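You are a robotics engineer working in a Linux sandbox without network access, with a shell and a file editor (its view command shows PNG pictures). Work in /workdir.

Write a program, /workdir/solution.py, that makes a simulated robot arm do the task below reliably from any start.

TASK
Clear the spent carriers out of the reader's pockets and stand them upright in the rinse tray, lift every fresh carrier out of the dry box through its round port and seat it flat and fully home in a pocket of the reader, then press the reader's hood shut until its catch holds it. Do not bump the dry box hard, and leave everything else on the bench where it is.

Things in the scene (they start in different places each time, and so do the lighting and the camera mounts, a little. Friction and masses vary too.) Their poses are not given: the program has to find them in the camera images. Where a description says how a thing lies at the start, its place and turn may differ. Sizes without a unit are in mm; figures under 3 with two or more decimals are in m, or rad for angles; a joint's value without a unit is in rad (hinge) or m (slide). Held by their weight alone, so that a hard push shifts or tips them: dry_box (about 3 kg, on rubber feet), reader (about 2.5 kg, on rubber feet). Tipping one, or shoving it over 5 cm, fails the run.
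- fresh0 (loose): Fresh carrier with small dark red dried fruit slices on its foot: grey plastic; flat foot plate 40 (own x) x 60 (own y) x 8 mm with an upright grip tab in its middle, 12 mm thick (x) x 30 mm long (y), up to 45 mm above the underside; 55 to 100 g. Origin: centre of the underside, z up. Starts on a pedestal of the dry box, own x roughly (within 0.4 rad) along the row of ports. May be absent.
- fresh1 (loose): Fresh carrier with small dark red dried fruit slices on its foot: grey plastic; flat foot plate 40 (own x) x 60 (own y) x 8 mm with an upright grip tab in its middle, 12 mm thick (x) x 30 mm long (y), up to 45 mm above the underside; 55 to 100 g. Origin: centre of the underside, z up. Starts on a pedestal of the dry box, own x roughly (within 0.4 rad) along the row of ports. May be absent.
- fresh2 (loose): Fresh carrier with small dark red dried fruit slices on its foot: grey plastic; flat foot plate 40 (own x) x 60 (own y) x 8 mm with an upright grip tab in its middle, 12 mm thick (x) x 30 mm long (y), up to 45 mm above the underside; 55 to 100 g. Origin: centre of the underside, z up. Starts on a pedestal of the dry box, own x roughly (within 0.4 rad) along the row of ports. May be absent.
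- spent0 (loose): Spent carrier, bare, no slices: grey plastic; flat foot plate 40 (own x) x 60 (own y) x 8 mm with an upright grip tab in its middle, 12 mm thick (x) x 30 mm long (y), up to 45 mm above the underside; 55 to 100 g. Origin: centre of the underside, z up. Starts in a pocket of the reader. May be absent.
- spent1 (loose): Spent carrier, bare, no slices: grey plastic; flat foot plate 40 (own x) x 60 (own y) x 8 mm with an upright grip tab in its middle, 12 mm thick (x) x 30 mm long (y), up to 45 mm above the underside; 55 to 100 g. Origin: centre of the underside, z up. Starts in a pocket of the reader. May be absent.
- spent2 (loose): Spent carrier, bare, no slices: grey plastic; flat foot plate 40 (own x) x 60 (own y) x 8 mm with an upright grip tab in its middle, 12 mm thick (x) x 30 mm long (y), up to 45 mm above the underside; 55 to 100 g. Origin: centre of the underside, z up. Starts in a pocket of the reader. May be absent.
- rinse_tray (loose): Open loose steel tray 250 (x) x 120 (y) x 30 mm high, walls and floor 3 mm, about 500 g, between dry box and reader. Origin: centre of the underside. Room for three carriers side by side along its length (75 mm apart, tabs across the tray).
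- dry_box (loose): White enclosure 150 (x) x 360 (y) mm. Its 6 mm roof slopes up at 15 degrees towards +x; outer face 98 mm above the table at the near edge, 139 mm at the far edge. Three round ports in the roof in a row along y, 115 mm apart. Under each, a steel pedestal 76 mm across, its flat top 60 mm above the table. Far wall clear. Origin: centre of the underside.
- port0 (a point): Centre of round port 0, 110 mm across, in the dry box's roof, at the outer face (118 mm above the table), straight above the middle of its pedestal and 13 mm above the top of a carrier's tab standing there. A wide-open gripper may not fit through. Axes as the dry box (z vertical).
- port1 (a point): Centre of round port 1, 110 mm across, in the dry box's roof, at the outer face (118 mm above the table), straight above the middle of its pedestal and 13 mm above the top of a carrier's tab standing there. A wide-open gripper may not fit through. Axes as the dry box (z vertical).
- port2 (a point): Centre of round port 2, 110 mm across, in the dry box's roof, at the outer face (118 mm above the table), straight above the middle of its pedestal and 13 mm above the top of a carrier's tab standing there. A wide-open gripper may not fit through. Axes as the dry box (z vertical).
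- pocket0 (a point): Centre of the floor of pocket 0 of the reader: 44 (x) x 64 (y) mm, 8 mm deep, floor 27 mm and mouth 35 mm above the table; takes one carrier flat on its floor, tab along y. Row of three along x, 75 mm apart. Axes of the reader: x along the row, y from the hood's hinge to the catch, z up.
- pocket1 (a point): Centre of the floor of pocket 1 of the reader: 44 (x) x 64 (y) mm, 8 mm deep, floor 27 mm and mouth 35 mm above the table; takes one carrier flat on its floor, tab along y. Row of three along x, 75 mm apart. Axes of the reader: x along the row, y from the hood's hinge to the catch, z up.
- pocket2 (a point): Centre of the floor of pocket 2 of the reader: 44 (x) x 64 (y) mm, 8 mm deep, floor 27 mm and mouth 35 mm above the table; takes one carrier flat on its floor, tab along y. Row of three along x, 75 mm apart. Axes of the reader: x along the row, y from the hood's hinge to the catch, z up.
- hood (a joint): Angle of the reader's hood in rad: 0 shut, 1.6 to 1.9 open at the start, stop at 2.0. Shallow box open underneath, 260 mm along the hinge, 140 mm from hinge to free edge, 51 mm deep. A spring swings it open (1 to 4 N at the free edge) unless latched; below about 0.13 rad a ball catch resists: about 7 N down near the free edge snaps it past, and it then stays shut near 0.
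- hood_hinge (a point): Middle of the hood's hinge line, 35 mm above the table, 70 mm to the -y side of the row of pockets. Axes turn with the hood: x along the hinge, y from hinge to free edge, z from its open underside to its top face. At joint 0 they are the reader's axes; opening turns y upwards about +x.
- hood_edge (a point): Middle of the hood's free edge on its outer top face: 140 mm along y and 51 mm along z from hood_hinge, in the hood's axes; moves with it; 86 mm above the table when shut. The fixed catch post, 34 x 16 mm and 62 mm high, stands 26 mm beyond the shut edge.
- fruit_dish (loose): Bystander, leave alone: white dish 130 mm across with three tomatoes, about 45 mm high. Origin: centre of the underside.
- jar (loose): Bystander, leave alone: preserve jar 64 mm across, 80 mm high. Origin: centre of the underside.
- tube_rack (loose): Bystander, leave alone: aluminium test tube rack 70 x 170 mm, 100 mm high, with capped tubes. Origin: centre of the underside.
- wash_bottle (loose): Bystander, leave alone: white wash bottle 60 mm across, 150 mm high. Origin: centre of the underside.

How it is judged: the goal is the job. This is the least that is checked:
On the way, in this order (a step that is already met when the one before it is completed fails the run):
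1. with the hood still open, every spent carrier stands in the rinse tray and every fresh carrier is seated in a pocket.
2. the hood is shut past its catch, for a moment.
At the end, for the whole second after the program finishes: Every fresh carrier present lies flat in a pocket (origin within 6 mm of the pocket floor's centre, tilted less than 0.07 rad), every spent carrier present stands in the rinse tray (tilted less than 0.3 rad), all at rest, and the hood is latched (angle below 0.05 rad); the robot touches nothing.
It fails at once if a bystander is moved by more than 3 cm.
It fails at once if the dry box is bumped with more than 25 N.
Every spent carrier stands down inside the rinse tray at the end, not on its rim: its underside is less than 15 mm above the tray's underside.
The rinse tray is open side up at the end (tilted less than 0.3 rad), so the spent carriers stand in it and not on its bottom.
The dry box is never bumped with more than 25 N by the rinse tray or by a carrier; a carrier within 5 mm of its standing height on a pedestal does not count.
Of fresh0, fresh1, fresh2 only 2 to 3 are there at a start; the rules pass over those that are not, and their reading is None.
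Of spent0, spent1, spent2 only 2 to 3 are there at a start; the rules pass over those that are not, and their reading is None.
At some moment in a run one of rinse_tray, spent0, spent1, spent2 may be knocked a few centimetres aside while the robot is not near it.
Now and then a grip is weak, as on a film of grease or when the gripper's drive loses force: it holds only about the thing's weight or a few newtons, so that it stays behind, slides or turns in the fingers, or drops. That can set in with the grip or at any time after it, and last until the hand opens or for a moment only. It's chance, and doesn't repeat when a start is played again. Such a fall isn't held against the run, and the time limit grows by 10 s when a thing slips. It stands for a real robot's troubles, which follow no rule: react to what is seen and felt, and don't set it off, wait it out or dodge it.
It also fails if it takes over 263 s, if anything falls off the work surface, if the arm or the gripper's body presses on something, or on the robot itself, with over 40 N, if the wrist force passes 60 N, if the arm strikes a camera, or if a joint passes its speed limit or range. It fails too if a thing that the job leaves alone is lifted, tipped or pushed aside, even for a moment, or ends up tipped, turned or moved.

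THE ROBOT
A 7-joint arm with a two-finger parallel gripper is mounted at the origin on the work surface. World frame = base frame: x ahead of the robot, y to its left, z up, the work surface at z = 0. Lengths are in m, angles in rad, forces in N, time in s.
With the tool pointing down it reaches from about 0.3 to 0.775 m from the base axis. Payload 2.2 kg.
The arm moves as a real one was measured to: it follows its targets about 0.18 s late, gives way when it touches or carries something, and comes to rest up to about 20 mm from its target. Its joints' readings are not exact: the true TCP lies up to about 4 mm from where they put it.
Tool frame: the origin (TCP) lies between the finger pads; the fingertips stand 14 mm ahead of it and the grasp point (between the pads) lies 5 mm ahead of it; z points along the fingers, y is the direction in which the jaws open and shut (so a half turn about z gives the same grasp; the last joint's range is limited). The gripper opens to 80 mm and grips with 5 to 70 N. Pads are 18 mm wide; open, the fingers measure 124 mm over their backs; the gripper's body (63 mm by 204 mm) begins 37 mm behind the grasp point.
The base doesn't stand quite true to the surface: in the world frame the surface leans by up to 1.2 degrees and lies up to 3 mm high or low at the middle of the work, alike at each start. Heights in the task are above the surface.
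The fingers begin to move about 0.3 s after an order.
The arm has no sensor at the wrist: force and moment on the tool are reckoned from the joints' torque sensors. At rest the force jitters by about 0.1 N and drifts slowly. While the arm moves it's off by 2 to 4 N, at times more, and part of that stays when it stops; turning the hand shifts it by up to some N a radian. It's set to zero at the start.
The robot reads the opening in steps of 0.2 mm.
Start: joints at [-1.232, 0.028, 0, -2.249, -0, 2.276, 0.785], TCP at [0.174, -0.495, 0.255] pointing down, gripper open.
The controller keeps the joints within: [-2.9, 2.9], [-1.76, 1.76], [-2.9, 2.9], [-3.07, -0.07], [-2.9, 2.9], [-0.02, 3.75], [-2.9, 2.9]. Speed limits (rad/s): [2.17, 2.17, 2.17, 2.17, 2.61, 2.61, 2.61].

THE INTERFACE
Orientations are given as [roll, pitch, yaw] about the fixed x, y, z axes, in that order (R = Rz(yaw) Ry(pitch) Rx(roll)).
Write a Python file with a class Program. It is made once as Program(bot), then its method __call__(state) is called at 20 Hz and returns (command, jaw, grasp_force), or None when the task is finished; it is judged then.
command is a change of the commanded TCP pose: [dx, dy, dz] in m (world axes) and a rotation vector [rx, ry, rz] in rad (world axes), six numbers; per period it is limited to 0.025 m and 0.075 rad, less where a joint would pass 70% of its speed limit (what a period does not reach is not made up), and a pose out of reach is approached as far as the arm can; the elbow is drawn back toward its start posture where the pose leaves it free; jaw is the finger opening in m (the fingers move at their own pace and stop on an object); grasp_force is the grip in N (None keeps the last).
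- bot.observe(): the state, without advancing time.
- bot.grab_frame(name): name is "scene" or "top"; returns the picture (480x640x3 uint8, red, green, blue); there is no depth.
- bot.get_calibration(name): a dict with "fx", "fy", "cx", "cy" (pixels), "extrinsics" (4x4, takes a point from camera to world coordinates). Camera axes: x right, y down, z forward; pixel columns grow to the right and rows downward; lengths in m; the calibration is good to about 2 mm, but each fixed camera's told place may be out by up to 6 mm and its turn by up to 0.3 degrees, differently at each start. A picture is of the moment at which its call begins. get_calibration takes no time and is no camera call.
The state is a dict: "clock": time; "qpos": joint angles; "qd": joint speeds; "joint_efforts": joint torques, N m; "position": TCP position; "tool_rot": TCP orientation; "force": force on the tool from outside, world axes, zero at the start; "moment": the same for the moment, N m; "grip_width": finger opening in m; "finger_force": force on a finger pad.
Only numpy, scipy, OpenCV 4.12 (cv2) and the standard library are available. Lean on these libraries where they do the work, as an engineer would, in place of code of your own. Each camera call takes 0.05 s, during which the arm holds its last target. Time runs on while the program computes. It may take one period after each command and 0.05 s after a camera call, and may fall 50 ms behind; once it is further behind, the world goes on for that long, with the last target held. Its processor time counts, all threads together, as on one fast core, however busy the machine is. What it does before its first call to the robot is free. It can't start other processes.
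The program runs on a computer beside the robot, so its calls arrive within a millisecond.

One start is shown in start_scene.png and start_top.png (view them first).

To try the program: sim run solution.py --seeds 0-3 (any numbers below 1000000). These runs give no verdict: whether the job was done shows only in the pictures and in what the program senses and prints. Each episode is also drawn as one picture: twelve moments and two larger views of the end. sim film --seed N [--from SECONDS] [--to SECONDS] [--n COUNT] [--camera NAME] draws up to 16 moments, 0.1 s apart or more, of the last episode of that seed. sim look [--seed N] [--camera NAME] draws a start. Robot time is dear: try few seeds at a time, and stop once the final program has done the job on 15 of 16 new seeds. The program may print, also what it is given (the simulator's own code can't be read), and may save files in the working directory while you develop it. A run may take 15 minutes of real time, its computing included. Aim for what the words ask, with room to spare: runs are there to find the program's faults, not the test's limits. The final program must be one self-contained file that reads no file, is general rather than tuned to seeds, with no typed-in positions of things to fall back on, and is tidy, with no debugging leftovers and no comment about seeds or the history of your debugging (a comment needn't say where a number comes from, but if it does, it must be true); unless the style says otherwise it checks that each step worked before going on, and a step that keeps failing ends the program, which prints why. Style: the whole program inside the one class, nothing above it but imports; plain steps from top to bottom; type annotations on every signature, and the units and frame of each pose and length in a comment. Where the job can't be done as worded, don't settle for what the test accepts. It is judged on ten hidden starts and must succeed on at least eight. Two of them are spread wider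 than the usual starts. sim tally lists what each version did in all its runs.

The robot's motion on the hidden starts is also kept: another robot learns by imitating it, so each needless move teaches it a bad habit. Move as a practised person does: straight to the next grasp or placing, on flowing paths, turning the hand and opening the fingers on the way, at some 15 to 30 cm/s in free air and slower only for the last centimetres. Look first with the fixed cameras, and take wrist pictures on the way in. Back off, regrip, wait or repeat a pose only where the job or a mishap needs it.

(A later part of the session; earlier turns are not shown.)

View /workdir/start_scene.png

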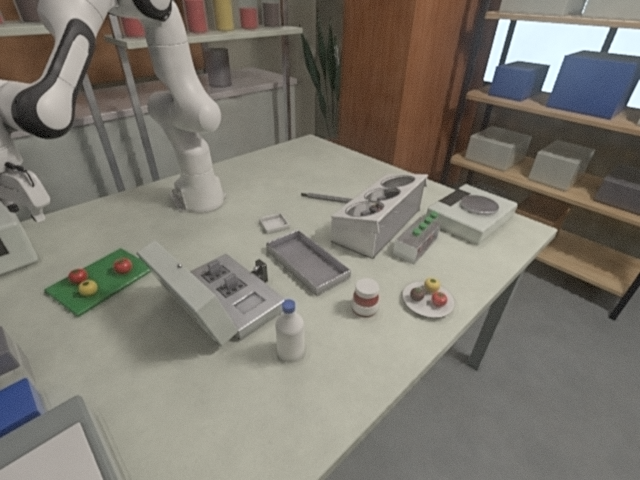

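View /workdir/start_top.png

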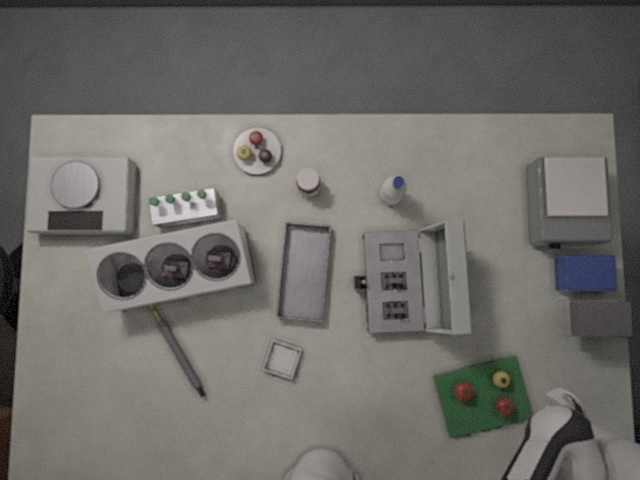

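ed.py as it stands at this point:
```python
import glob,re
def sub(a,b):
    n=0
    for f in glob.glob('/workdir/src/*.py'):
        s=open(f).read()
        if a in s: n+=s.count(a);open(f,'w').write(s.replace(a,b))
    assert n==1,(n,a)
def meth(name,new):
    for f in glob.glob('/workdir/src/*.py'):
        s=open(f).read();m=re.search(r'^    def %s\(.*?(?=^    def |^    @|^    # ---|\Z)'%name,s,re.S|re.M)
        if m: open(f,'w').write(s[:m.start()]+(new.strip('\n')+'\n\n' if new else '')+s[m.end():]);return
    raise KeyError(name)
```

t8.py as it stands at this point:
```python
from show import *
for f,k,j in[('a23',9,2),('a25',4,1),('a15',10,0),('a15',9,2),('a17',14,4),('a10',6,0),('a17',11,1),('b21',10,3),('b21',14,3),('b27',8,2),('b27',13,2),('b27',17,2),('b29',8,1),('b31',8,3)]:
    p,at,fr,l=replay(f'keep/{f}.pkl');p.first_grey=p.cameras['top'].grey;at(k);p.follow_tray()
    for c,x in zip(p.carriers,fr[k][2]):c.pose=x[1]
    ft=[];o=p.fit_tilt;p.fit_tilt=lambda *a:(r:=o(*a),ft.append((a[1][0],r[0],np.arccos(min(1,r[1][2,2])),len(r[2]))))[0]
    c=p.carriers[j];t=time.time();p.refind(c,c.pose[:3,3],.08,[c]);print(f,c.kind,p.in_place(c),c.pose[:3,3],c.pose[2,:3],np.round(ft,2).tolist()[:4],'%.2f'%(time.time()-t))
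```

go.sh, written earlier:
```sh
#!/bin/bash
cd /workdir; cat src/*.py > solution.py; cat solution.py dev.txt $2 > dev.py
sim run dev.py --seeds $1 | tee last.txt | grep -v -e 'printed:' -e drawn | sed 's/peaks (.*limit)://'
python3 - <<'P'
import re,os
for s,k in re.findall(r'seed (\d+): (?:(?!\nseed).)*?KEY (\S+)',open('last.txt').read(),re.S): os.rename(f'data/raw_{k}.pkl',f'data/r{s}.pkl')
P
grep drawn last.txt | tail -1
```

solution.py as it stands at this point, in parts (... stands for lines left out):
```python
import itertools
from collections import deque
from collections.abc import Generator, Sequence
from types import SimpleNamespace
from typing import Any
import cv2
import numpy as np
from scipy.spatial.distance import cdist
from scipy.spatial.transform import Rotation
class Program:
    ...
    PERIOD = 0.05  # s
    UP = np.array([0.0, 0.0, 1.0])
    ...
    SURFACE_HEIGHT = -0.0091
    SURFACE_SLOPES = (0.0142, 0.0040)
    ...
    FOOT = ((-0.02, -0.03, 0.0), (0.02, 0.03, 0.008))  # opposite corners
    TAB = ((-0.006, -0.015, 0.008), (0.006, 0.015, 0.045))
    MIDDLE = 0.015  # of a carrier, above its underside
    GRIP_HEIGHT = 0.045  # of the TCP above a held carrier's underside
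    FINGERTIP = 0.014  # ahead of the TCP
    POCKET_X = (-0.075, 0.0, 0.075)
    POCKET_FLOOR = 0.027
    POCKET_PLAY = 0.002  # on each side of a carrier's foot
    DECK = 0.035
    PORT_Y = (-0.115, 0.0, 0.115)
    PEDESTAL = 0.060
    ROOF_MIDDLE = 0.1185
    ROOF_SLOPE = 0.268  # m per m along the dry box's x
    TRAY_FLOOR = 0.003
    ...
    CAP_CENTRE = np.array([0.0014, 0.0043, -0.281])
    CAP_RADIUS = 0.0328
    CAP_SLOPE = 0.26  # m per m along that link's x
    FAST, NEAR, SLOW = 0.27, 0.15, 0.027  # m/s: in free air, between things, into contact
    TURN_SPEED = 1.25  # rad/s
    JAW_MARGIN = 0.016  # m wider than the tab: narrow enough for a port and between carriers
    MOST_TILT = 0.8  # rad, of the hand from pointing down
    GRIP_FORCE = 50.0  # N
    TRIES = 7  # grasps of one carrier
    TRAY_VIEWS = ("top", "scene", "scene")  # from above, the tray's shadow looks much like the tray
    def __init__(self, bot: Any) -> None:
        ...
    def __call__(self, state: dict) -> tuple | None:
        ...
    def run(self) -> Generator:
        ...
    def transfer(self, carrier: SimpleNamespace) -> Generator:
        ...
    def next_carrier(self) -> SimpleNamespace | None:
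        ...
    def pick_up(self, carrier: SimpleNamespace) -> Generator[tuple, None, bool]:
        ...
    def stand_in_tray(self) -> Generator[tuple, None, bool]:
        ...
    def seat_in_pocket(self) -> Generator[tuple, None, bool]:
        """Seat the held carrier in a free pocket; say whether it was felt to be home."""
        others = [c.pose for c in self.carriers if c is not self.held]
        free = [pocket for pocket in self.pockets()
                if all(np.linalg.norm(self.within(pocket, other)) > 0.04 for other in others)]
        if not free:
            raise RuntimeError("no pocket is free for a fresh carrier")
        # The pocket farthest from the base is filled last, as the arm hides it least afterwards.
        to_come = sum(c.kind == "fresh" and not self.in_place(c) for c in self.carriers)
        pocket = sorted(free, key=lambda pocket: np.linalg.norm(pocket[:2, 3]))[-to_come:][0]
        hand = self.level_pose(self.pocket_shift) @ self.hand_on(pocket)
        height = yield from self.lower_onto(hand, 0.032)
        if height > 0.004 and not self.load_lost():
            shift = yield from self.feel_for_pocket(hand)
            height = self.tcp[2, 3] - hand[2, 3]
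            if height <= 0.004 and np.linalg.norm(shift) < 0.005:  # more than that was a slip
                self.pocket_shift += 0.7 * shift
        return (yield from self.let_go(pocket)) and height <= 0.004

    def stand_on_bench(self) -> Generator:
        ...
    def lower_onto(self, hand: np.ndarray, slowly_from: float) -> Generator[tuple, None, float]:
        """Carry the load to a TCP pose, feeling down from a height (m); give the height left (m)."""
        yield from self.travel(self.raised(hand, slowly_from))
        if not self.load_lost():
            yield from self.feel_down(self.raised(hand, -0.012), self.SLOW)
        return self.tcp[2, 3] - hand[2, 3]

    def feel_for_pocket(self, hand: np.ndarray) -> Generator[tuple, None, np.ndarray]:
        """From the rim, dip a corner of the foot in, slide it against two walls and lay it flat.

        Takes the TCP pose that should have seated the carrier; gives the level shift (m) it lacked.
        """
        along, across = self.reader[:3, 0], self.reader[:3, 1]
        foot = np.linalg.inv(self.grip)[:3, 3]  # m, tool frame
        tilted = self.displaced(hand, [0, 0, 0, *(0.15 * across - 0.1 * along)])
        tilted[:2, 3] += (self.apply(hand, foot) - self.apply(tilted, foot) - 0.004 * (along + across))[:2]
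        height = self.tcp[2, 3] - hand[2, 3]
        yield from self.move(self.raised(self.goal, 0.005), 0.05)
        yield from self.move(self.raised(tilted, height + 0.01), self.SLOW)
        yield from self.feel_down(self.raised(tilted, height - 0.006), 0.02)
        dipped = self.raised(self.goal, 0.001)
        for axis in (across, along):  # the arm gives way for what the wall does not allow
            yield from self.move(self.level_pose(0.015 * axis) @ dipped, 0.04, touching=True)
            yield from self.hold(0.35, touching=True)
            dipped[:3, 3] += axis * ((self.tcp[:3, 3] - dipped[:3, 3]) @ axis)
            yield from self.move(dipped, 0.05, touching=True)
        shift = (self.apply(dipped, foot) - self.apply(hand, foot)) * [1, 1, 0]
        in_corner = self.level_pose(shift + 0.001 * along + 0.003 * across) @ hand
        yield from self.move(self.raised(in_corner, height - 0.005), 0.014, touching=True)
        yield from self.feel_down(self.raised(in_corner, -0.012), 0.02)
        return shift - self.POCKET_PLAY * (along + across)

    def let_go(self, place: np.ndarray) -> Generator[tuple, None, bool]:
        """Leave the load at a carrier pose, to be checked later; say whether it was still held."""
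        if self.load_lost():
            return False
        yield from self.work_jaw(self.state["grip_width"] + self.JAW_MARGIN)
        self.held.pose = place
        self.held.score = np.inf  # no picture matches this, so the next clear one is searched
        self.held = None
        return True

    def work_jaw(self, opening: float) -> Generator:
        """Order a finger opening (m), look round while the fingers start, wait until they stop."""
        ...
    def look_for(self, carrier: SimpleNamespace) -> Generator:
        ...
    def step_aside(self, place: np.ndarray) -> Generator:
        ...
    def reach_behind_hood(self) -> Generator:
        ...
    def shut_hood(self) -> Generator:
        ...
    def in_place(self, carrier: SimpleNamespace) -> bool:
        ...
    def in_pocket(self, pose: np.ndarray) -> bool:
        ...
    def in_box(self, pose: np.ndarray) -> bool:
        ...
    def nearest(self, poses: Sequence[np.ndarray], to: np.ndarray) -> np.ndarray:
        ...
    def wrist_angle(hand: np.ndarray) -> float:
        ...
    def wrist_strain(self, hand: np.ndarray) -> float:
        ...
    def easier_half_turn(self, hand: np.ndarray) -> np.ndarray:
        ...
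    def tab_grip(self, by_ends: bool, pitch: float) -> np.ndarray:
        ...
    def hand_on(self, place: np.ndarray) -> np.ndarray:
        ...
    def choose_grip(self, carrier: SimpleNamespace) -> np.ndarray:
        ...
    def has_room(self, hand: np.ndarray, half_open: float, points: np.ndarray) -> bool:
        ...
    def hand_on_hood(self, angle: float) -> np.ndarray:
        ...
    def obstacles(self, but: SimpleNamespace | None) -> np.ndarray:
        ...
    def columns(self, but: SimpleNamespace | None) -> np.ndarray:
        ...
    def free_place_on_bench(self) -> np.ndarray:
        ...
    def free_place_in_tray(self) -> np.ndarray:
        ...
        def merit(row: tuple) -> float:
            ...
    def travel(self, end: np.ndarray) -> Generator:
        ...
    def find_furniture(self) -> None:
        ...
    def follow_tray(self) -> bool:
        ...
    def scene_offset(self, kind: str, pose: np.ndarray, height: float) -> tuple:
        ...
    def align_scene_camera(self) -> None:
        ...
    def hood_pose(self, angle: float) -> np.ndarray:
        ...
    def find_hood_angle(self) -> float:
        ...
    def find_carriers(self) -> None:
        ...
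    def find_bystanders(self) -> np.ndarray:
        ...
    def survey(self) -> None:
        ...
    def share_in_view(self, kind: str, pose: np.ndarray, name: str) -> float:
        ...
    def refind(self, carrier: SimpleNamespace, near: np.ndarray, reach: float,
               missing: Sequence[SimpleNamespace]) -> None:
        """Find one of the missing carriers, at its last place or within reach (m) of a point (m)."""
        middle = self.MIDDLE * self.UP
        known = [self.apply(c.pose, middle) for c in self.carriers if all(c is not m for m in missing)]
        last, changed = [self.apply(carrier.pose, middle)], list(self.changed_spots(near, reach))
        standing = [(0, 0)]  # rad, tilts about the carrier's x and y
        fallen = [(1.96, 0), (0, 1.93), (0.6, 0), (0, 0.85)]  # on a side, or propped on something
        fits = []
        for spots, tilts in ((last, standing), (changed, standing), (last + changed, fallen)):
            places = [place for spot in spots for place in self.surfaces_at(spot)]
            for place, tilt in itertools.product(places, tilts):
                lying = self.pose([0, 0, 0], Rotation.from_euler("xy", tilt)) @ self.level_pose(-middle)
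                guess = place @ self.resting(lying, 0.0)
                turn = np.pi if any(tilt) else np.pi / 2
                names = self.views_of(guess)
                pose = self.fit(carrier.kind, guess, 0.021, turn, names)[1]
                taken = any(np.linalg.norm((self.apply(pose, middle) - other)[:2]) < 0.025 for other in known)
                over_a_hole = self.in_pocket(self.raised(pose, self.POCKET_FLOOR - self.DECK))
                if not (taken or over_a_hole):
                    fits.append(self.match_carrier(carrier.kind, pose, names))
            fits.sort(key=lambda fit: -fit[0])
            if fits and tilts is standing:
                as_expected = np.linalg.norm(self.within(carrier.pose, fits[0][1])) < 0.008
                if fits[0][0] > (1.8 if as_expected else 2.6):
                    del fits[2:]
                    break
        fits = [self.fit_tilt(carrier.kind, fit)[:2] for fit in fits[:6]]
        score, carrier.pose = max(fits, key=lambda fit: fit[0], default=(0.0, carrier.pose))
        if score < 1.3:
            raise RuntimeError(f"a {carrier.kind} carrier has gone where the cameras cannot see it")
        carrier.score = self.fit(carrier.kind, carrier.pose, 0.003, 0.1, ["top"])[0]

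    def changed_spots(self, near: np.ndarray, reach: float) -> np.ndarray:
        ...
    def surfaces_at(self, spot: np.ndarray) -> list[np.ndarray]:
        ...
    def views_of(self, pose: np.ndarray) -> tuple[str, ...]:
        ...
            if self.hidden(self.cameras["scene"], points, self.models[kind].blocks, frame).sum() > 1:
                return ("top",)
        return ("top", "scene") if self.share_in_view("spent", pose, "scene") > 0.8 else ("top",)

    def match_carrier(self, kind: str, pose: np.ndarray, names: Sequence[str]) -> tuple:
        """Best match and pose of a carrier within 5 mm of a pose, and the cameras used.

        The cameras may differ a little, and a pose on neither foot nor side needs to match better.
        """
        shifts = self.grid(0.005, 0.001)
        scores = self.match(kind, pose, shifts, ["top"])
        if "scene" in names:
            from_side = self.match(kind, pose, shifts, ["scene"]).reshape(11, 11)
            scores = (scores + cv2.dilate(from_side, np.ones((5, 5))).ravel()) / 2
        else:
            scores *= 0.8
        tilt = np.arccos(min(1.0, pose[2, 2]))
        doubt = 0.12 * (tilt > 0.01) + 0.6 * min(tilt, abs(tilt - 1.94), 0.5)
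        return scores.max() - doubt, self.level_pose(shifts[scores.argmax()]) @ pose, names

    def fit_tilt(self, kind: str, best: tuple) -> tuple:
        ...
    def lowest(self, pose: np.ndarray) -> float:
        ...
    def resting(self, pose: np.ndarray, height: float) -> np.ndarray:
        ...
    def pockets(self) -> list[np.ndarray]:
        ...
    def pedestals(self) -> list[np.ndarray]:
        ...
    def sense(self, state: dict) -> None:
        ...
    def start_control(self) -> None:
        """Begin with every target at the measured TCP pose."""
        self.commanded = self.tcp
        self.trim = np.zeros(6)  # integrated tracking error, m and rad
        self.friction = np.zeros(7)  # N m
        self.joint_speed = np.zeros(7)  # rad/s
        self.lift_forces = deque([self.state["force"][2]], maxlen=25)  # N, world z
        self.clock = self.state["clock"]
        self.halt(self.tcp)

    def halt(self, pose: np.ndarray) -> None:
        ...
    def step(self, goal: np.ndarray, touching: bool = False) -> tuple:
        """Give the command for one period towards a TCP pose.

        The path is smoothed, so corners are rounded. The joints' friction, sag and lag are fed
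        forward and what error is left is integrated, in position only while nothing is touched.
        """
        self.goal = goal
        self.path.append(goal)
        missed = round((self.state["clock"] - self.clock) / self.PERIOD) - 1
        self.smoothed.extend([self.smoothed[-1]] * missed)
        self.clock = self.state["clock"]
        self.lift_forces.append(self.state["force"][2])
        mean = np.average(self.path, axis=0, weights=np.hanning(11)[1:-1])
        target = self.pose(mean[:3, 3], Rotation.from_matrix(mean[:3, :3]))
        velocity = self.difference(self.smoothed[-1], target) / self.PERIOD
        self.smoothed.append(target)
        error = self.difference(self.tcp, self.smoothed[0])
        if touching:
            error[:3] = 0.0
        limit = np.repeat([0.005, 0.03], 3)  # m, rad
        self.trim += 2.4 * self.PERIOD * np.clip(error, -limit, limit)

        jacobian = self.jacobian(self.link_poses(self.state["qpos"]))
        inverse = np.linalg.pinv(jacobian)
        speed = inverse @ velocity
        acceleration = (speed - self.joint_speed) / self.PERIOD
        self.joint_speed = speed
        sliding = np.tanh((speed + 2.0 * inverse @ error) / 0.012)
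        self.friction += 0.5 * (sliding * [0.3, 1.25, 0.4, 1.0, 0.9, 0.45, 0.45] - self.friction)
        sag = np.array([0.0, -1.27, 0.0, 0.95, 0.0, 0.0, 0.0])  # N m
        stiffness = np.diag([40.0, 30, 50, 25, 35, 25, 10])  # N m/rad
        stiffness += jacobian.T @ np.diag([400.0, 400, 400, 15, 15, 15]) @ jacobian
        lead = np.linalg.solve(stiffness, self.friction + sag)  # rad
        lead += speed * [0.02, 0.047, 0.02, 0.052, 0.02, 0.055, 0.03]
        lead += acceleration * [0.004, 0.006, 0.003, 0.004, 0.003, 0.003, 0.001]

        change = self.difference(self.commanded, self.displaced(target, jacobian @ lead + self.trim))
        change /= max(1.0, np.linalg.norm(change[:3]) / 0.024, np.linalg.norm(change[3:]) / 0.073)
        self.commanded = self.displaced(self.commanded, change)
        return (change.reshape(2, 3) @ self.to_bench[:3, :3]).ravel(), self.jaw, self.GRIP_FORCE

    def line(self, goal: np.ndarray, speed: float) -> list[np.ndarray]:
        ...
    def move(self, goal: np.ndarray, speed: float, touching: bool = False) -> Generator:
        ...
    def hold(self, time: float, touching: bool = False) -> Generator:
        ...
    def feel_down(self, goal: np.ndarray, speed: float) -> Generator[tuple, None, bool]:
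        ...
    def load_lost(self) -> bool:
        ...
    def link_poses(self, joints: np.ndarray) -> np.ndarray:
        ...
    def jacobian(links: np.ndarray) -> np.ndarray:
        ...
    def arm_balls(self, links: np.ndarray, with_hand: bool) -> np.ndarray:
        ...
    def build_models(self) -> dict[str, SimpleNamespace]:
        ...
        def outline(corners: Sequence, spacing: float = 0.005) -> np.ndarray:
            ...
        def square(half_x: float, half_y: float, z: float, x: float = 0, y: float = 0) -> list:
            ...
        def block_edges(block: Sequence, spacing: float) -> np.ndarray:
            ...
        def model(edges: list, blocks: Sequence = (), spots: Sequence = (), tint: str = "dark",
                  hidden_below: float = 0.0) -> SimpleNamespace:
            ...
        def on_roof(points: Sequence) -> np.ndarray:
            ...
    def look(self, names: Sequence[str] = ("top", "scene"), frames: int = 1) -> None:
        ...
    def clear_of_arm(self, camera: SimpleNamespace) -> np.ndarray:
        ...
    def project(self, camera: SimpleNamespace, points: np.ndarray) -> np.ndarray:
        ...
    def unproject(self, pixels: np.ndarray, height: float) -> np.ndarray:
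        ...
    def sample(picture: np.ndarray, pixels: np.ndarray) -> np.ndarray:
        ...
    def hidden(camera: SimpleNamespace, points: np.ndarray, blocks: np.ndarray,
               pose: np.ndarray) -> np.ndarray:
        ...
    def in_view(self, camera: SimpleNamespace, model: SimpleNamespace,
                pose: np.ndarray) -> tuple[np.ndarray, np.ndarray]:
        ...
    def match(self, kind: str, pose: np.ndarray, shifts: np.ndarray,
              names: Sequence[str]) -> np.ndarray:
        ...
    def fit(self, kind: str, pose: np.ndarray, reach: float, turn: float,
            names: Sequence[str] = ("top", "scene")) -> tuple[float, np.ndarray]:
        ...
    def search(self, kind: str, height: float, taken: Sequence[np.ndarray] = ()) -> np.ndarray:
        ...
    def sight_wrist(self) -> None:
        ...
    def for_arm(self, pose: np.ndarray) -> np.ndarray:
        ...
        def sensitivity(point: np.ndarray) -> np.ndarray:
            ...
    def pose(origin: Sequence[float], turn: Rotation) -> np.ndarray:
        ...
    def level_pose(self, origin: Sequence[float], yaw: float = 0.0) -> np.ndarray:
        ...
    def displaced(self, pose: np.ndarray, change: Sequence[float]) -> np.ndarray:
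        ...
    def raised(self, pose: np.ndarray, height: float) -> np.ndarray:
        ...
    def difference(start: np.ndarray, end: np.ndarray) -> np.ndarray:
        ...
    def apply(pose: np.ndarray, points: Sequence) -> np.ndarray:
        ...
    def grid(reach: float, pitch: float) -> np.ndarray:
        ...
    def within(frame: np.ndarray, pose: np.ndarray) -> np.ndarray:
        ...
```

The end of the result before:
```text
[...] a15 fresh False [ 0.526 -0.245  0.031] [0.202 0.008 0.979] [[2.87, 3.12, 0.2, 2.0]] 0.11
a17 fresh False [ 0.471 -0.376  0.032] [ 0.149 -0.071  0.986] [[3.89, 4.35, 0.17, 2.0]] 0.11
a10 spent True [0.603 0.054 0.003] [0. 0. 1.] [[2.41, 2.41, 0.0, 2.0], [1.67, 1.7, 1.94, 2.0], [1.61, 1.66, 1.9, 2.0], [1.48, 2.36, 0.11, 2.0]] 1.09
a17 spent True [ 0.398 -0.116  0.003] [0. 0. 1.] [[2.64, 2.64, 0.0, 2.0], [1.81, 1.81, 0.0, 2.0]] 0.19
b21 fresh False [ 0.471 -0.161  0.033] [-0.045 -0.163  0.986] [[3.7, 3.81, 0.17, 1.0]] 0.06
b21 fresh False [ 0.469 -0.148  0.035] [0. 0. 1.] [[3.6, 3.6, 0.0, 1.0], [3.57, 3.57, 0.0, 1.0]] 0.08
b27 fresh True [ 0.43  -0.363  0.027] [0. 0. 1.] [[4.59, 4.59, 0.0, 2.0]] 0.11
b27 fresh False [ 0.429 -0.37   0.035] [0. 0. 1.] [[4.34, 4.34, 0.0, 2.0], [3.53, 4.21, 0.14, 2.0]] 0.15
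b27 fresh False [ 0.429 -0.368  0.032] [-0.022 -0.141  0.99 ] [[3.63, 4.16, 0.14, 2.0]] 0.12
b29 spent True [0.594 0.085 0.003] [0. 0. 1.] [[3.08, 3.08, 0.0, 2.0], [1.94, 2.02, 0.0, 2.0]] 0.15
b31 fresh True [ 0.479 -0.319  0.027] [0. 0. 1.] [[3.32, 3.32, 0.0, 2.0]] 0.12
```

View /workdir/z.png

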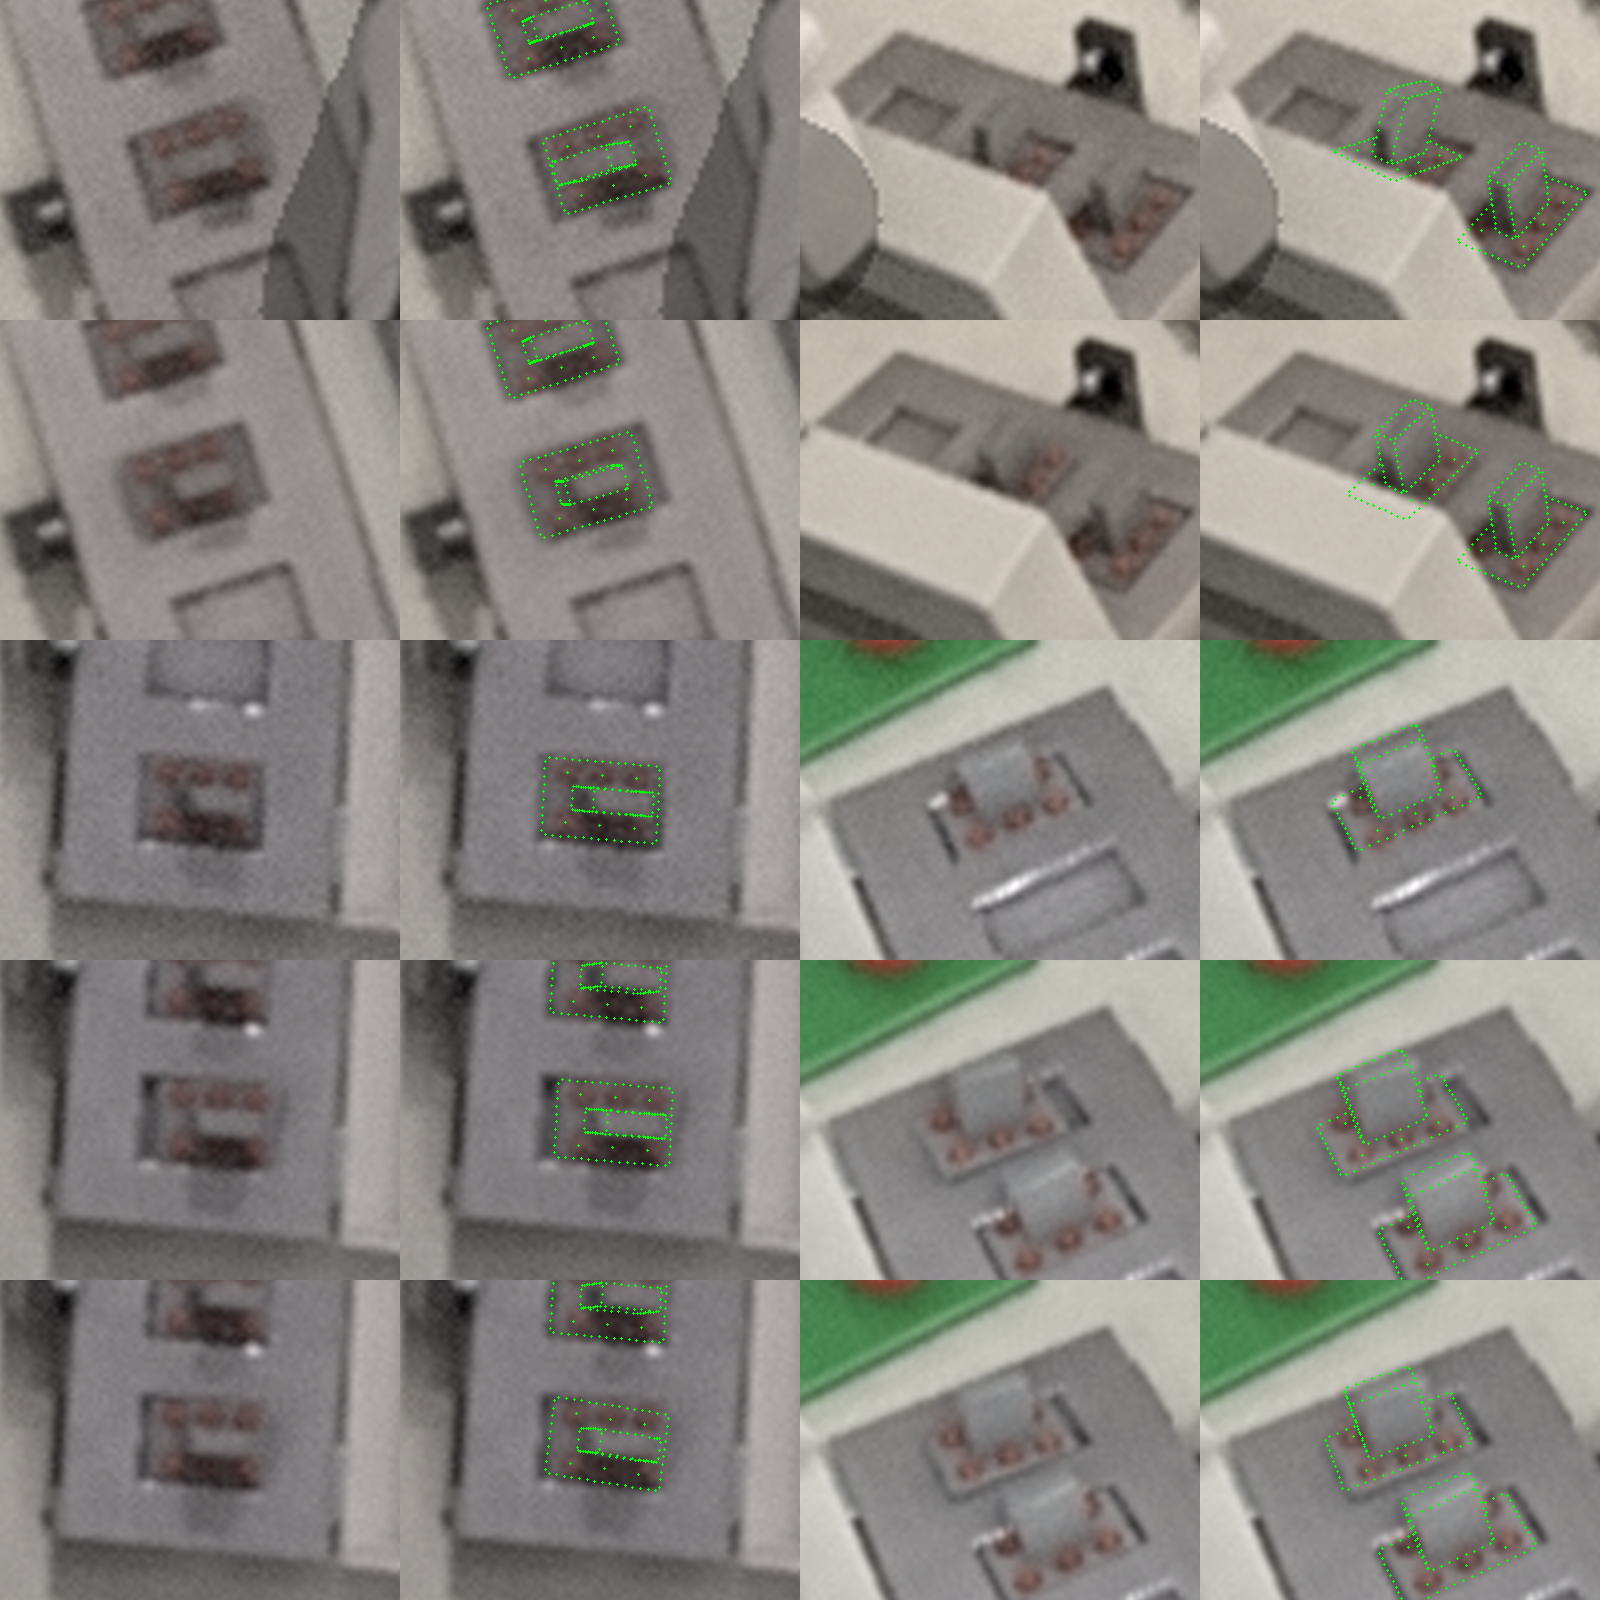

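```bash
cd /workdir; python3 - <<'E'
from ed import *
sub('''                taken = any(np.linalg.norm((self.apply(pose, middle) - other)[:2]) < 0.025 for other in known)
                over_a_hole = self.in_pocket(self.raised(pose, self.POCKET_FLOOR - self.DECK))
                if not (taken or over_a_hole):
''','''                if all(np.linalg.norm((self.apply(pose, middle) - other)[:2]) > 0.025 for other in known):
''')
sub('''        return scores.max() - doubt,''','''        doubt += 0.12 * self.in_pocket(self.raised(pose, self.POCKET_FLOOR - self.DECK))
        return scores.max() - doubt,''')
sub("and a pose on neither foot nor side needs to match better","and a pose that hardly rests has to match better")
sub("        self.friction = np.zeros(7)  # N m\n","        self.push = np.zeros(3)  # N, for the TCP to exert\n        self.torque = np.zeros(7)  # N m, fed forward\n")
sub('''        self.friction += 0.5 * (sliding * [0.3, 1.25, 0.4, 1.0, 0.9, 0.45, 0.45] - self.friction)
''','''        friction = sliding * [0.3, 1.25, 0.4, 1.0, 0.9, 0.45, 0.45]  # N m
        self.torque += 0.5 * (friction + self.push @ jacobian[:3] - self.torque)
''')
sub("self.friction + sag","self.torque + sag")
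meth('feel_for_pocket','''
    def feel_for_pocket(self, hand: np.ndarray) -> Generator[tuple, None, np.ndarray]:
        """From the rim, dip a corner of the foot in, slide it against two walls and lay it flat.

        Takes the TCP pose that should have seated the carrier; gives the level shift (m) it lacked.
        """
        along, across = self.reader[:3, 0], self.reader[:3, 1]
        foot = np.linalg.inv(self.grip)[:3, 3]  # m, tool frame
        tilted = self.displaced(hand, [0, 0, 0, *(0.15 * across - 0.1 * along)])
        tilted[:2, 3] += (self.apply(hand, foot) - self.apply(tilted, foot) - 0.004 * (along + across))[:2]
        height = self.tcp[2, 3] - hand[2, 3]
        yield from self.move(self.raised(self.goal, 0.005), 0.05)
        yield from self.move(self.raised(tilted, height + 0.01), self.SLOW)
        yield from self.feel_down(self.raised(tilted, height - 0.008), 0.02)
        for axis in (across, along):  # one wall at a time, or friction wedges the foot on the first
            self.push += 3.5 * axis
            yield from self.move(self.level_pose(0.008 * axis) @ self.goal, 0.03, touching=True)
            yield from self.hold(0.45, touching=True)
            beyond = (self.goal[:3, 3] - self.tcp[:3, 3]) @ axis  # m
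            self.push -= 2.0 * axis
            yield from self.move(self.level_pose(-beyond * axis) @ self.goal, 0.05, touching=True)
        shift = (self.apply(self.goal, foot) - self.apply(hand, foot)) * [1, 1, 0]
        in_corner = self.level_pose(shift) @ hand
        yield from self.move(self.raised(in_corner, height - 0.005), 0.014, touching=True)
        yield from self.hold(0.2, touching=True)
        self.push = -5.0 * self.UP
        yield from self.move(self.raised(in_corner, max(0.0, height - 0.01) - 0.002), self.SLOW, touching=True)
        yield from self.hold(0.45, touching=True)
        self.push = np.zeros(3)
        self.halt(self.tcp)
        return shift - self.POCKET_PLAY * (along + across)
''')
E
python3 t8.py | grep fresh
cat > miss.txt <<'E'

Dev=Program
class Program(Dev):
    def seat_in_pocket(s):
        a=np.random.default_rng().uniform(0,6.28);s.pocket_shift=.0045*np.array([np.cos(a),np.sin(a),0])*(s.held.tries==1);s.P('inject',mm(s.pocket_shift@s.reader[:3,:3]))
        return (yield from super().seat_in_pocket())
E
./go.sh 24-29 miss.txt | cut -c1-230
```

```text
a15 fresh False [ 0.523 -0.245  0.037] [0.074 0.017 0.997] [[2.96, 3.17, 0.08, 2.0], [2.87, 3.12, 0.2, 2.0]] 0.16
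a17 fresh False [ 0.471 -0.376  0.032] [ 0.149 -0.071  0.986] [[3.99, 3.99, 0.0, 2.0], [3.89, 4.35, 0.17, 2.0]] 0.17
b21 fresh False [ 0.471 -0.16   0.041] [-0.045 -0.163  0.986] [[3.7, 3.81, 0.17, 1.0], [3.59, 3.82, 0.17, 1.0]] 0.09
b21 fresh False [ 0.469 -0.148  0.035] [0. 0. 1.] [[3.6, 3.6, 0.0, 1.0], [3.57, 3.57, 0.0, 1.0]] 0.09
b27 fresh False [ 0.431 -0.362  0.035] [0. 0. 1.] [[4.66, 4.66, 0.0, 2.0], [4.59, 4.59, 0.0, 2.0]] 0.17
b27 fresh False [ 0.429 -0.37   0.035] [0. 0. 1.] [[4.34, 4.34, 0.0, 2.0], [3.53, 4.21, 0.14, 2.0]] 0.17
b27 fresh False [ 0.43  -0.366  0.035] [0. 0. 1.] [[4.21, 4.21, 0.0, 2.0], [3.63, 4.16, 0.14, 2.0]] 0.16
b31 fresh True [ 0.479 -0.319  0.027] [0. 0. 1.] [[3.32, 3.32, 0.0, 2.0], [2.94, 3.04, 0.08, 2.0]] 0.17
seed 24: ran (66.08 s, 2.02 s of it while the program computed)
   {'wrist_N': 24.34, 'joint_speed': 0.6}
    21.0 inject [-3.9  2.2  0. ]
    24.4 down fresh [0.2 0.8 6.8] 11.8 [ 0.   0.1 44.8]
    29.1 CORNER [ 4.  -5.2  0. ] 11.8
    29.1 release [-0.7 -3.  -0.9]
    29.3 REFIND 7 spent 2.96->3.01 [ 622.1 -125.6    3. ] up [0. 0. 1.] [ 13.3 -57.5   0. ] [[2.69, 0.0, 3.0], [2.59, 0.0, 0.0]]
    33.2 REFIND 8 fresh inf->5.44 [ 470.8 -274.2   27. ] up [0. 0. 1.] [ 0.3 -1.   0. ] [[5.07, 0.0, 27.0], [4.3, 0.0, 35.0]]
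    34.2 inject [-2.8 -3.5  0. ]
    38.2 down fresh [0.8 0.1 6. ] 11.8 [-0.   1.  45.6]
    42.8 CORNER [ 2.7 -1.2  0. ] 11.8
    42.8 release [-0.1 -4.6 -0.6]
    47.5 REFIND 10 fresh inf->4.30 [ 545.4 -291.    27. ] up [0. 0. 1.] [ 1.7 -1.7  0. ] [[4.74, 0.0, 27.0], [4.13, 0.0, 35.0]]
    48.3 inject [-4.  -2.1  0. ]
    52.9 down fresh [ 1.1 -0.9  5.9] 11.8 [-0.  -0.4 45.7]
    57.5 CORNER [ 3.2 -2.4  0. ] 11.8
    57.5 release [ 0.2 -4.3 -0.8]
    60.3 REFIND 12 fresh inf->5.21 [ 618.6 -307.8   27. ] up [0. 0. 1.] [ 1.7 -2.4  0. ] [[5.31, 0.0, 27.0], [4.75, 0.0, 35.0]]
    KEY 0.446208 [('spent', 1, [-90.8, -25.0, 3.0]), ('spent', 1, [34.8, -2.4, 3.0]), ('fresh', 1, [0.5, -0.9, 0.0]), ('fresh', 1, [2.0, -1.3, 0.0]), ('fresh', 1, [2.2, -2.0, 0.0])]
seed 25: ran (82.91 s, 1.71 s of it while the program computed)
   {'wrist_N': 28.39, 'joint_speed': 0.65}
    12.2 REFIND 4 spent inf->3.12 [499.5 -50.2   5.5] up [0.032 0.064 0.997] [ 1.7 -2.   2.5] [[2.42, 0.07, 6.0]]
    19.8 inject [2.6 3.7 0. ]
    23.6 down fresh [ 0.3 -0.3  4.7] 11.8 [-0.   0.1 46.1]
    28.3 CORNER [-3.2 -2.4  0. ] 11.8
    28.3 release [0.7 3.5 1.3]
    33.1 REFIND 8 fresh inf->3.92 [ 445.  -284.1   35. ] up [0. 0. 1.] [-3.   8.2  8. ] [[3.14, 0.0, 35.0], [3.12, 0.0, 27.0]]
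    34.0 inject [ 3.6 -2.6  0. ]
    38.8 down fresh [0.8 0.2 6.6] 11.6 [-0.1 -1.  47.5]
    43.4 CORNER [-0.9  3.7  0. ] 11.6
    43.4 release [ 1.9  2.8 -1.2]
    44.0 GRIP fresh [ 445.  -284.1   35. ] [0. 0. 1.] jaw [ 1. -0.  0.] pitch 0.00
    46.5 inject [0. 0. 0.]
    48.5 down fresh [0.2 0.4 7.5] 11.6 [ 0.   0.1 45.4]
    53.2 CORNER [ 0.4 -0.9  0. ] 11.6
    53.2 release [ 1.1 -0.3  6.9]
    53.8 MISHAP fresh [ 0.522 -0.266  0.08 ] 0.027467
    53.8 aside
    56.0 REFIND 13 fresh inf->4.50 [ 516.5 -261.3   27. ] up [0. 0. 1.] [0.  0.4 0. ] [[4.05, 0.0, 27.0], [3.6, 0.0, 35.0]]
    59.1 aside
    61.9 REFIND 15 fresh inf->4.33 [ 380.  -321.9   38.5] up [-0.041 -0.091  0.995] [ 0.5  1.  11.5] [[3.28, 0.0, 27.0], [3.28, 0.1, 38.0]]
    61.9 GRIP fresh [ 380.  -321.9   38.5] [-0.041 -0.091  0.995] jaw [ 1. -0.  0.] pitch 0.00
    65.4 inject [0. 0. 0.]
    67.0 down fresh [ 0.9  0.8 15.5] 10.2 [ 0.   0.5 46.3]
    71.7 CORNER [2.1 0.5 0. ] 10.2
    71.7 release [ 2.5  1.4 12.3]
    72.4 MISHAP fresh [ 0.453 -0.294  0.086] 0.026105
    72.4 aside
    74.4 REFIND 19 fresh inf->4.45 [ 447.7 -289.7   27. ] up [0. 0. 1.] [-0.3  2.6  0. ] [[3.56, 0.0, 27.0], [3.49, 0.1, 38.0]]
    KEY 0.431566 [('spent', 1, [42.7, 0.7, 3.0]), ('spent', 1, [-32.5, -0.9, 5.5]), ('fresh', 2, [0.2, 0.4, 0.0]), ('fresh', 2, [0.8, 2.5, 0.0])]
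seed 26: ran (75.2 s, 2.55 s of it while the program computed)
   {'wrist_N': 26.23, 'joint_speed': 0.61}
    19.4 REFIND 6 spent inf->3.46 [522.  -56.9   4.8] up [ 0.054 -0.026  0.998] [ 4.  -2.   1.8] [[2.82, 0.06, 5.0]]
    19.9 WEAK 15.8 0.011803999999999999 [0.453 0.247 0.107]
    20.3 inject [-1.8  4.1  0. ]
    20.4 MISHAP fresh [0.452 0.247 0.125] 0.002724
    20.4 firm 0.0 0.002724 [0.452 0.247 0.125]
    20.9 aside
    23.0 REFIND 7 fresh 4.67->4.94 [446.4 251.   60. ] up [0. 0. 1.] [ 2. -0. -0.] [[3.95, 0.0, 60.0], [2.86, 0.0, 116.0]]
    27.1 inject [0. 0. 0.]
    31.5 down fresh [ 0.4  0.4 -0.7] 11.8 [-0.  -0.6 46.6]
    36.4 REFIND 10 fresh inf->5.03 [ 395.9 -310.9   27. ] up [0. 0. 1.] [-0.4  0.7  0. ] [[4.88, 0.0, 27.0], [4.18, 0.0, 35.0]]
    37.3 inject [-3.8 -2.5  0. ]
    42.0 down fresh [0.5 0.5 6.4] 11.8 [-0.1 -0.6 47. ]
    46.5 CORNER [4.1 1.5 0. ] 11.8
    46.5 release [-1.1 -0.7 -0.8]
    51.8 REFIND 12 fresh inf->5.13 [ 471.  -313.7   27. ] up [0. 0. 1.] [-0.3 -0.7  0. ] [[5.02, 0.0, 27.0], [4.27, 0.0, 35.0]]
    52.6 inject [-1.3 -4.3  0. ]
    57.9 down fresh [0.1 2.  1.4] 11.6 [-0.1 -0.2 47.6]
    58.0 TRAY MOVED [-43.7 -29.3  -3.7]
    58.0 REFIND 13 spent 3.39->3.48 [456.8 -12.    3. ] up [0. 0. 1.] [9. 7. 0.] [[3.11, 0.0, 3.0]]
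    60.9 REFIND 14 fresh inf->5.38 [ 547.  -321.    27.3] up [-0.   -0.01  1.  ] [ 0.7 -6.6  0.3] [[5.12, 0.01, 27.0], [4.72, 0.0, 35.0]]
    60.9 GRIP fresh [ 547.  -321.    27.3] [-0.   -0.01  1.  ] jaw [ 1. -0.  0.] pitch -0.00
    64.4 inject [0. 0. 0.]
    66.5 down fresh [ 0.1 -0.4 -0.4] 11.8 [ 0.  -0.6 46.4]
    69.3 REFIND 17 fresh inf->5.30 [ 548.3 -314.8   27. ] up [0. 0. 1.] [ 2.  -0.4  0. ] [[5.02, 0.0, 27.0], [4.2, 0.0, 35.0]]
    KEY 0.460519 [('spent', 1, [43.5, 2.8, 4.8]), ('spent', 1, [-33.1, 13.4, 3.0]), ('fresh', 1, [-0.3, -0.7, 0.0]), ('fresh', 2, [2.0, -0.4, 0.0]), ('fresh', 2, [-0.4, 0.7, 0.0])]
seed 27: ran (123.14 s, 2.49 s of it while the program computed)
   {'wrist_N': 17.45, 'joint_speed': 0.48}
    11.9 REFIND 4 spent inf->3.58 [ 588.  -132.9    5.9] up [ 0.062 -0.058  0.996] [2.  0.7 2.9] [[2.74, 0.08, 6.0]]
    19.8 inject [2.8 3.6 0. ]
    23.3 down fresh [ 0.4 -0.2  7.2] 11.8 [ 0.   0.6 44.6]
    28.0 CORNER [8.3 3.  0. ] 11.8
    28.0 release [15.6  9.4  7.1]
    28.7 MISHAP fresh [ 0.516 -0.361  0.079] 0.027694
    28.7 aside
    31.0 REFIND 9 fresh inf->4.93 [ 521.  -357.8   35. ] up [0. 0. 1.] [16.7 11.8  8. ] [[4.43, 0.0, 35.0], [3.69, 0.15, 32.0]]
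    34.5 inject [-0.4 -4.5  0. ]
    38.8 down fresh [0.3 0.8 7.3] 11.6 [-0.1 -1.6 47.1]
    43.4 CORNER [1.2 2.9 0. ] 11.6
    43.4 release [2.  0.2 6.7]
    44.0 MISHAP fresh [ 0.426 -0.366  0.082] 0.027467
    44.0 aside
    46.1 REFIND 13 fresh inf->4.36 [ 428.9 -361.8   38.2] up [ 0.131 -0.021  0.991] [-0.5  2.5 11.2] [[3.71, 0.13, 38.0], [3.67, 0.14, 31.0]]
    46.1 GRIP fresh [ 428.9 -361.8   38.2] [ 0.131 -0.021  0.991] jaw [ 1. -0.  0.] pitch -0.00
    49.6 inject [0. 0. 0.]
    51.4 down fresh [-0.3 -0.1  8.1] 11.1 [ 0.   0.6 46.5]
    56.0 CORNER [0.2 1.1 0. ] 11.1
    56.0 release [0.9 2.2 7.1]
    56.6 MISHAP fresh [ 0.425 -0.362  0.081] 0.027013
    56.6 aside
    58.8 REFIND 17 fresh inf->5.21 [ 430.2 -362.4   35. ] up [0. 0. 1.] [0.8 1.9 8. ] [[4.54, 0.0, 35.0], [4.5, 0.0, 27.0]]
    58.8 GRIP fresh [ 430.2 -362.4   35. ] [0. 0. 1.] jaw [ 1. -0.  0.] pitch 0.00
    62.3 inject [0. 0. 0.]
    63.9 down fresh [-1.1  1.1  7.8] 11.1 [-0.   0.7 46.6]
    68.5 CORNER [2.  1.6 0. ] 11.1
    68.5 release [1.2 2.1 7.5]
    69.1 MISHAP fresh [ 0.425 -0.361  0.081] 0.027013
    69.1 aside
    71.3 REFIND 21 fresh inf->5.27 [ 430.9 -361.8   35. ] up [0. 0. 1.] [1.5 2.5 8. ] [[4.59, 0.0, 35.0], [4.57, 0.0, 27.0]]
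    71.3 GRIP fresh [ 430.9 -361.8   35. ] [0. 0. 1.] jaw [ 1. -0.  0.] pitch 0.00
    74.8 inject [0. 0. 0.]
    76.4 down fresh [-1.2  1.2  7.9] 11.1 [ 0.   0.5 46.6]
    81.0 CORNER [2.4 2.  0. ] 11.1
    81.0 release [1.3 2.1 7.7]
    81.6 MISHAP fresh [ 0.425 -0.362  0.082] 0.027013
    81.6 aside
    83.8 REFIND 25 fresh inf->5.30 [ 429.9 -362.5   35. ] up [0. 0. 1.] [0.5 1.8 8. ] [[4.57, 0.0, 35.0], [4.52, 0.0, 27.0]]
    83.8 GRIP fresh [ 429.9 -362.5   35. ] [0. 0. 1.] jaw [ 1. -0.  0.] pitch 0.00
    87.3 inject [0. 0. 0.]
    89.0 down fresh [-0.6  1.1  7.7] 11.1 [ 0.   0.7 46.6]
    93.6 CORNER [1.4 2.  0. ] 11.1
    93.6 release [1.2 2.4 7.3]
    94.3 MISHAP fresh [ 0.425 -0.361  0.081] 0.027013
    94.3 aside
    96.4 REFIND 29 fresh inf->5.23 [ 430.9 -362.1   35. ] up [0. 0. 1.] [1.5 2.2 8. ] [[4.57, 0.0, 35.0], [4.56, 0.0, 27.0]]
    96.4 GRIP fresh [ 430.9 -362.1   35. ] [0. 0. 1.] jaw [ 1. -0.  0.] pitch 0.00
    99.9 inject [0. 0. 0.]
    101.5 down fresh [-1.1  1.1  7.9] 11.1 [ 0.   0.5 46.6]
    106.1 CORNER [2.3 1.9 0. ] 11.1
    106.1 release [1.3 2.  7.7]
    106.8 MISHAP fresh [ 0.425 -0.362  0.082] 0.027013
    106.8 aside
    108.9 REFIND 33 fresh inf->5.26 [ 430.6 -362.8   35. ] up [0. 0. 1.] [1.2 1.5 8. ] [[4.56, 0.0, 35.0], [4.5, 0.0, 27.0]]
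    108.9 GRIP fresh [ 430.6 -362.8   35. ] [0. 0. 1.] jaw [ 1. -0.  0.] pitch 0.00
    112.4 inject [0. 0. 0.]
    114.0 down fresh [-1.   0.8  7.8] 11.1 [-0.   0.8 46.6]
    118.6 CORNER [2.1 1.5 0. ] 11.1
    118.6 release [1.  1.7 7.6]
    119.2 MISHAP fresh [ 0.425 -0.362  0.081] 0.027013
    119.2 aside
    121.4 REFIND 37 fresh inf->5.30 [ 429.9 -362.2   35. ] up [0. 0. 1.] [0.5 2.1 8. ] [[4.6, 0.0, 35.0], [4.58, 0.0, 27.0]]
    Stopped: a fresh carrier is not in place after 7 tries
    KEY 0.434956 [('spent', 1, [-33.0, 0.8, 5.9]), ('spent', 1, [41.3, 0.1, 3.0]), ('fresh', 1, [15.8, 13.0, 8.0]), ('fresh', 8, [0.3, 2.1, 8.0])]
seed 28: ran (60.83 s, 2.77 s of it while the program computed)
   {'wrist_N': 28.48, 'joint_speed': 0.58}
    20.5 inject [-2.3  3.9  0. ]
    24.4 down fresh [0.7 0.5 6.3] 11.8 [-0.   0.4 45.3]
    29.0 CORNER [ 2.7 -2.6  0. ] 11.8
    29.0 release [-0.8  2.1 -1. ]
    29.2 REFIND 7 spent 3.66->3.85 [599.6 -40.4   3. ] up [0. 0. 1.] [-8.3 -9.7  0. ] [[2.18, 0.0, 3.0], [2.17, 0.0, 3.0], [1.81, 0.58, 20.0], [1.81, 0.58, 20.0], [1.63, 1.95, 34.0], [1.61, 1.96, 34.0]]
    34.4 REFIND 8 spent 3.85->3.77 [577.9 -63.4   3. ] up [0. 0. 1.] [-21.7 -23.    0. ] [[2.84, 0.0, 3.0]]
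    34.4 REFIND 8 fresh inf->5.79 [ 446.  -266.7   27. ] up [0. 0. 1.] [-1.3  0.3  0. ] [[4.48, 0.0, 27.0], [4.0, 0.0, 35.0]]
    35.2 inject [-1.6 -4.2  0. ]
    39.4 down fresh [-0.   0.8  7. ] 11.8 [-0.  -0.3 46.3]
    43.9 CORNER [2.5 3.4 0. ] 11.8
    43.9 release [2.  0.7 6.3]
    44.5 MISHAP fresh [ 0.52  -0.246  0.08 ] 0.027694
    44.5 aside
    46.7 REFIND 11 fresh inf->4.87 [ 516.8 -236.7   30.9] up [0.154 0.031 0.988] [0.3 1.3 3.9] [[3.55, 0.0, 35.0], [3.71, 0.16, 31.0]]
    46.7 GRIP fresh [ 516.8 -236.7   30.9] [0.154 0.031 0.988] jaw [ 1. -0.  0.] pitch -0.00
    50.2 inject [0. 0. 0.]
    52.3 down fresh [ 0.6 -0.1  1. ] 11.6 [ 0.   0.8 46.6]
    55.1 REFIND 14 fresh inf->6.50 [ 516.5 -239.    27. ] up [0. 0. 1.] [-0. -1.  0.] [[4.79, 0.0, 27.0], [4.35, 0.0, 35.0]]
    KEY 0.455714 [('spent', 1, [35.3, 0.1, 3.0]), ('spent', 1, [-78.5, 17.5, 3.0]), ('fresh', 1, [-1.1, 0.8, 0.0]), ('fresh', 2, [-0.4, -0.9, 0.0])]
seed 29: ran (62.95 s, 2.9 s of it while the program computed)
   {'wrist_N': 27.13, 'joint_speed': 0.7}
    23.9 down spent [ 1.8  0.6 -4.5] 11.8 [ 0.   2.6 44.1]
    27.8 REFIND 8 spent inf->4.32 [592.4  79.6   8. ] up [-0.041  0.141  0.989] [ -3.7 -30.7   5. ] [[2.78, 0.15, 8.0], [1.86, 1.73, 24.0], [1.75, 0.0, 3.0], [1.71, 0.0, 0.0], [1.92, 2.13, 33.0], [1.67, 0.0, 3.0]]
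    29.7 inject [-0.   4.5  0. ]
    34.1 down fresh [0.6 0.2 6. ] 11.8 [-0.1 -0.4 46.7]
    38.8 CORNER [ 0.7 -5.3  0. ] 11.8
    38.8 release [-0.5 -0.8 -1. ]
    43.9 REFIND 10 fresh inf->6.18 [ 488.2 -231.7   27. ] up [0. 0. 1.] [-0.4 -1.   0. ] [[5.05, 0.0, 27.0], [4.27, 0.0, 35.0]]
    44.8 inject [-1.7  4.2  0. ]
    49.7 down fresh [-0.2 -0.   5.9] 11.8 [-0.  -0.8 46.5]
    54.4 CORNER [ 1.5 -4.1  0. ] 11.8
    54.4 release [-1.  -0.  -1.2]
    57.2 REFIND 12 fresh inf->6.15 [ 562.3 -244.7   27. ] up [0. 0. 1.] [-0.3 -1.7  0. ] [[5.38, 0.0, 27.0], [4.52, 0.0, 35.0]]
    KEY 0.460302 [('spent', 1, [-72.0, -2.4, 3.0]), ('spent', 1, [39.4, 4.0, 8.0]), ('spent', 1, [-1.3, -1.6, 3.0]), ('fresh', 1, [-0.2, -1.1, 0.0]), ('fresh', 1, [-0.0, -1.7, 0.0])]
6 run
seed 29 drawn, picture: /workdir/pics/film_108_29.png
```

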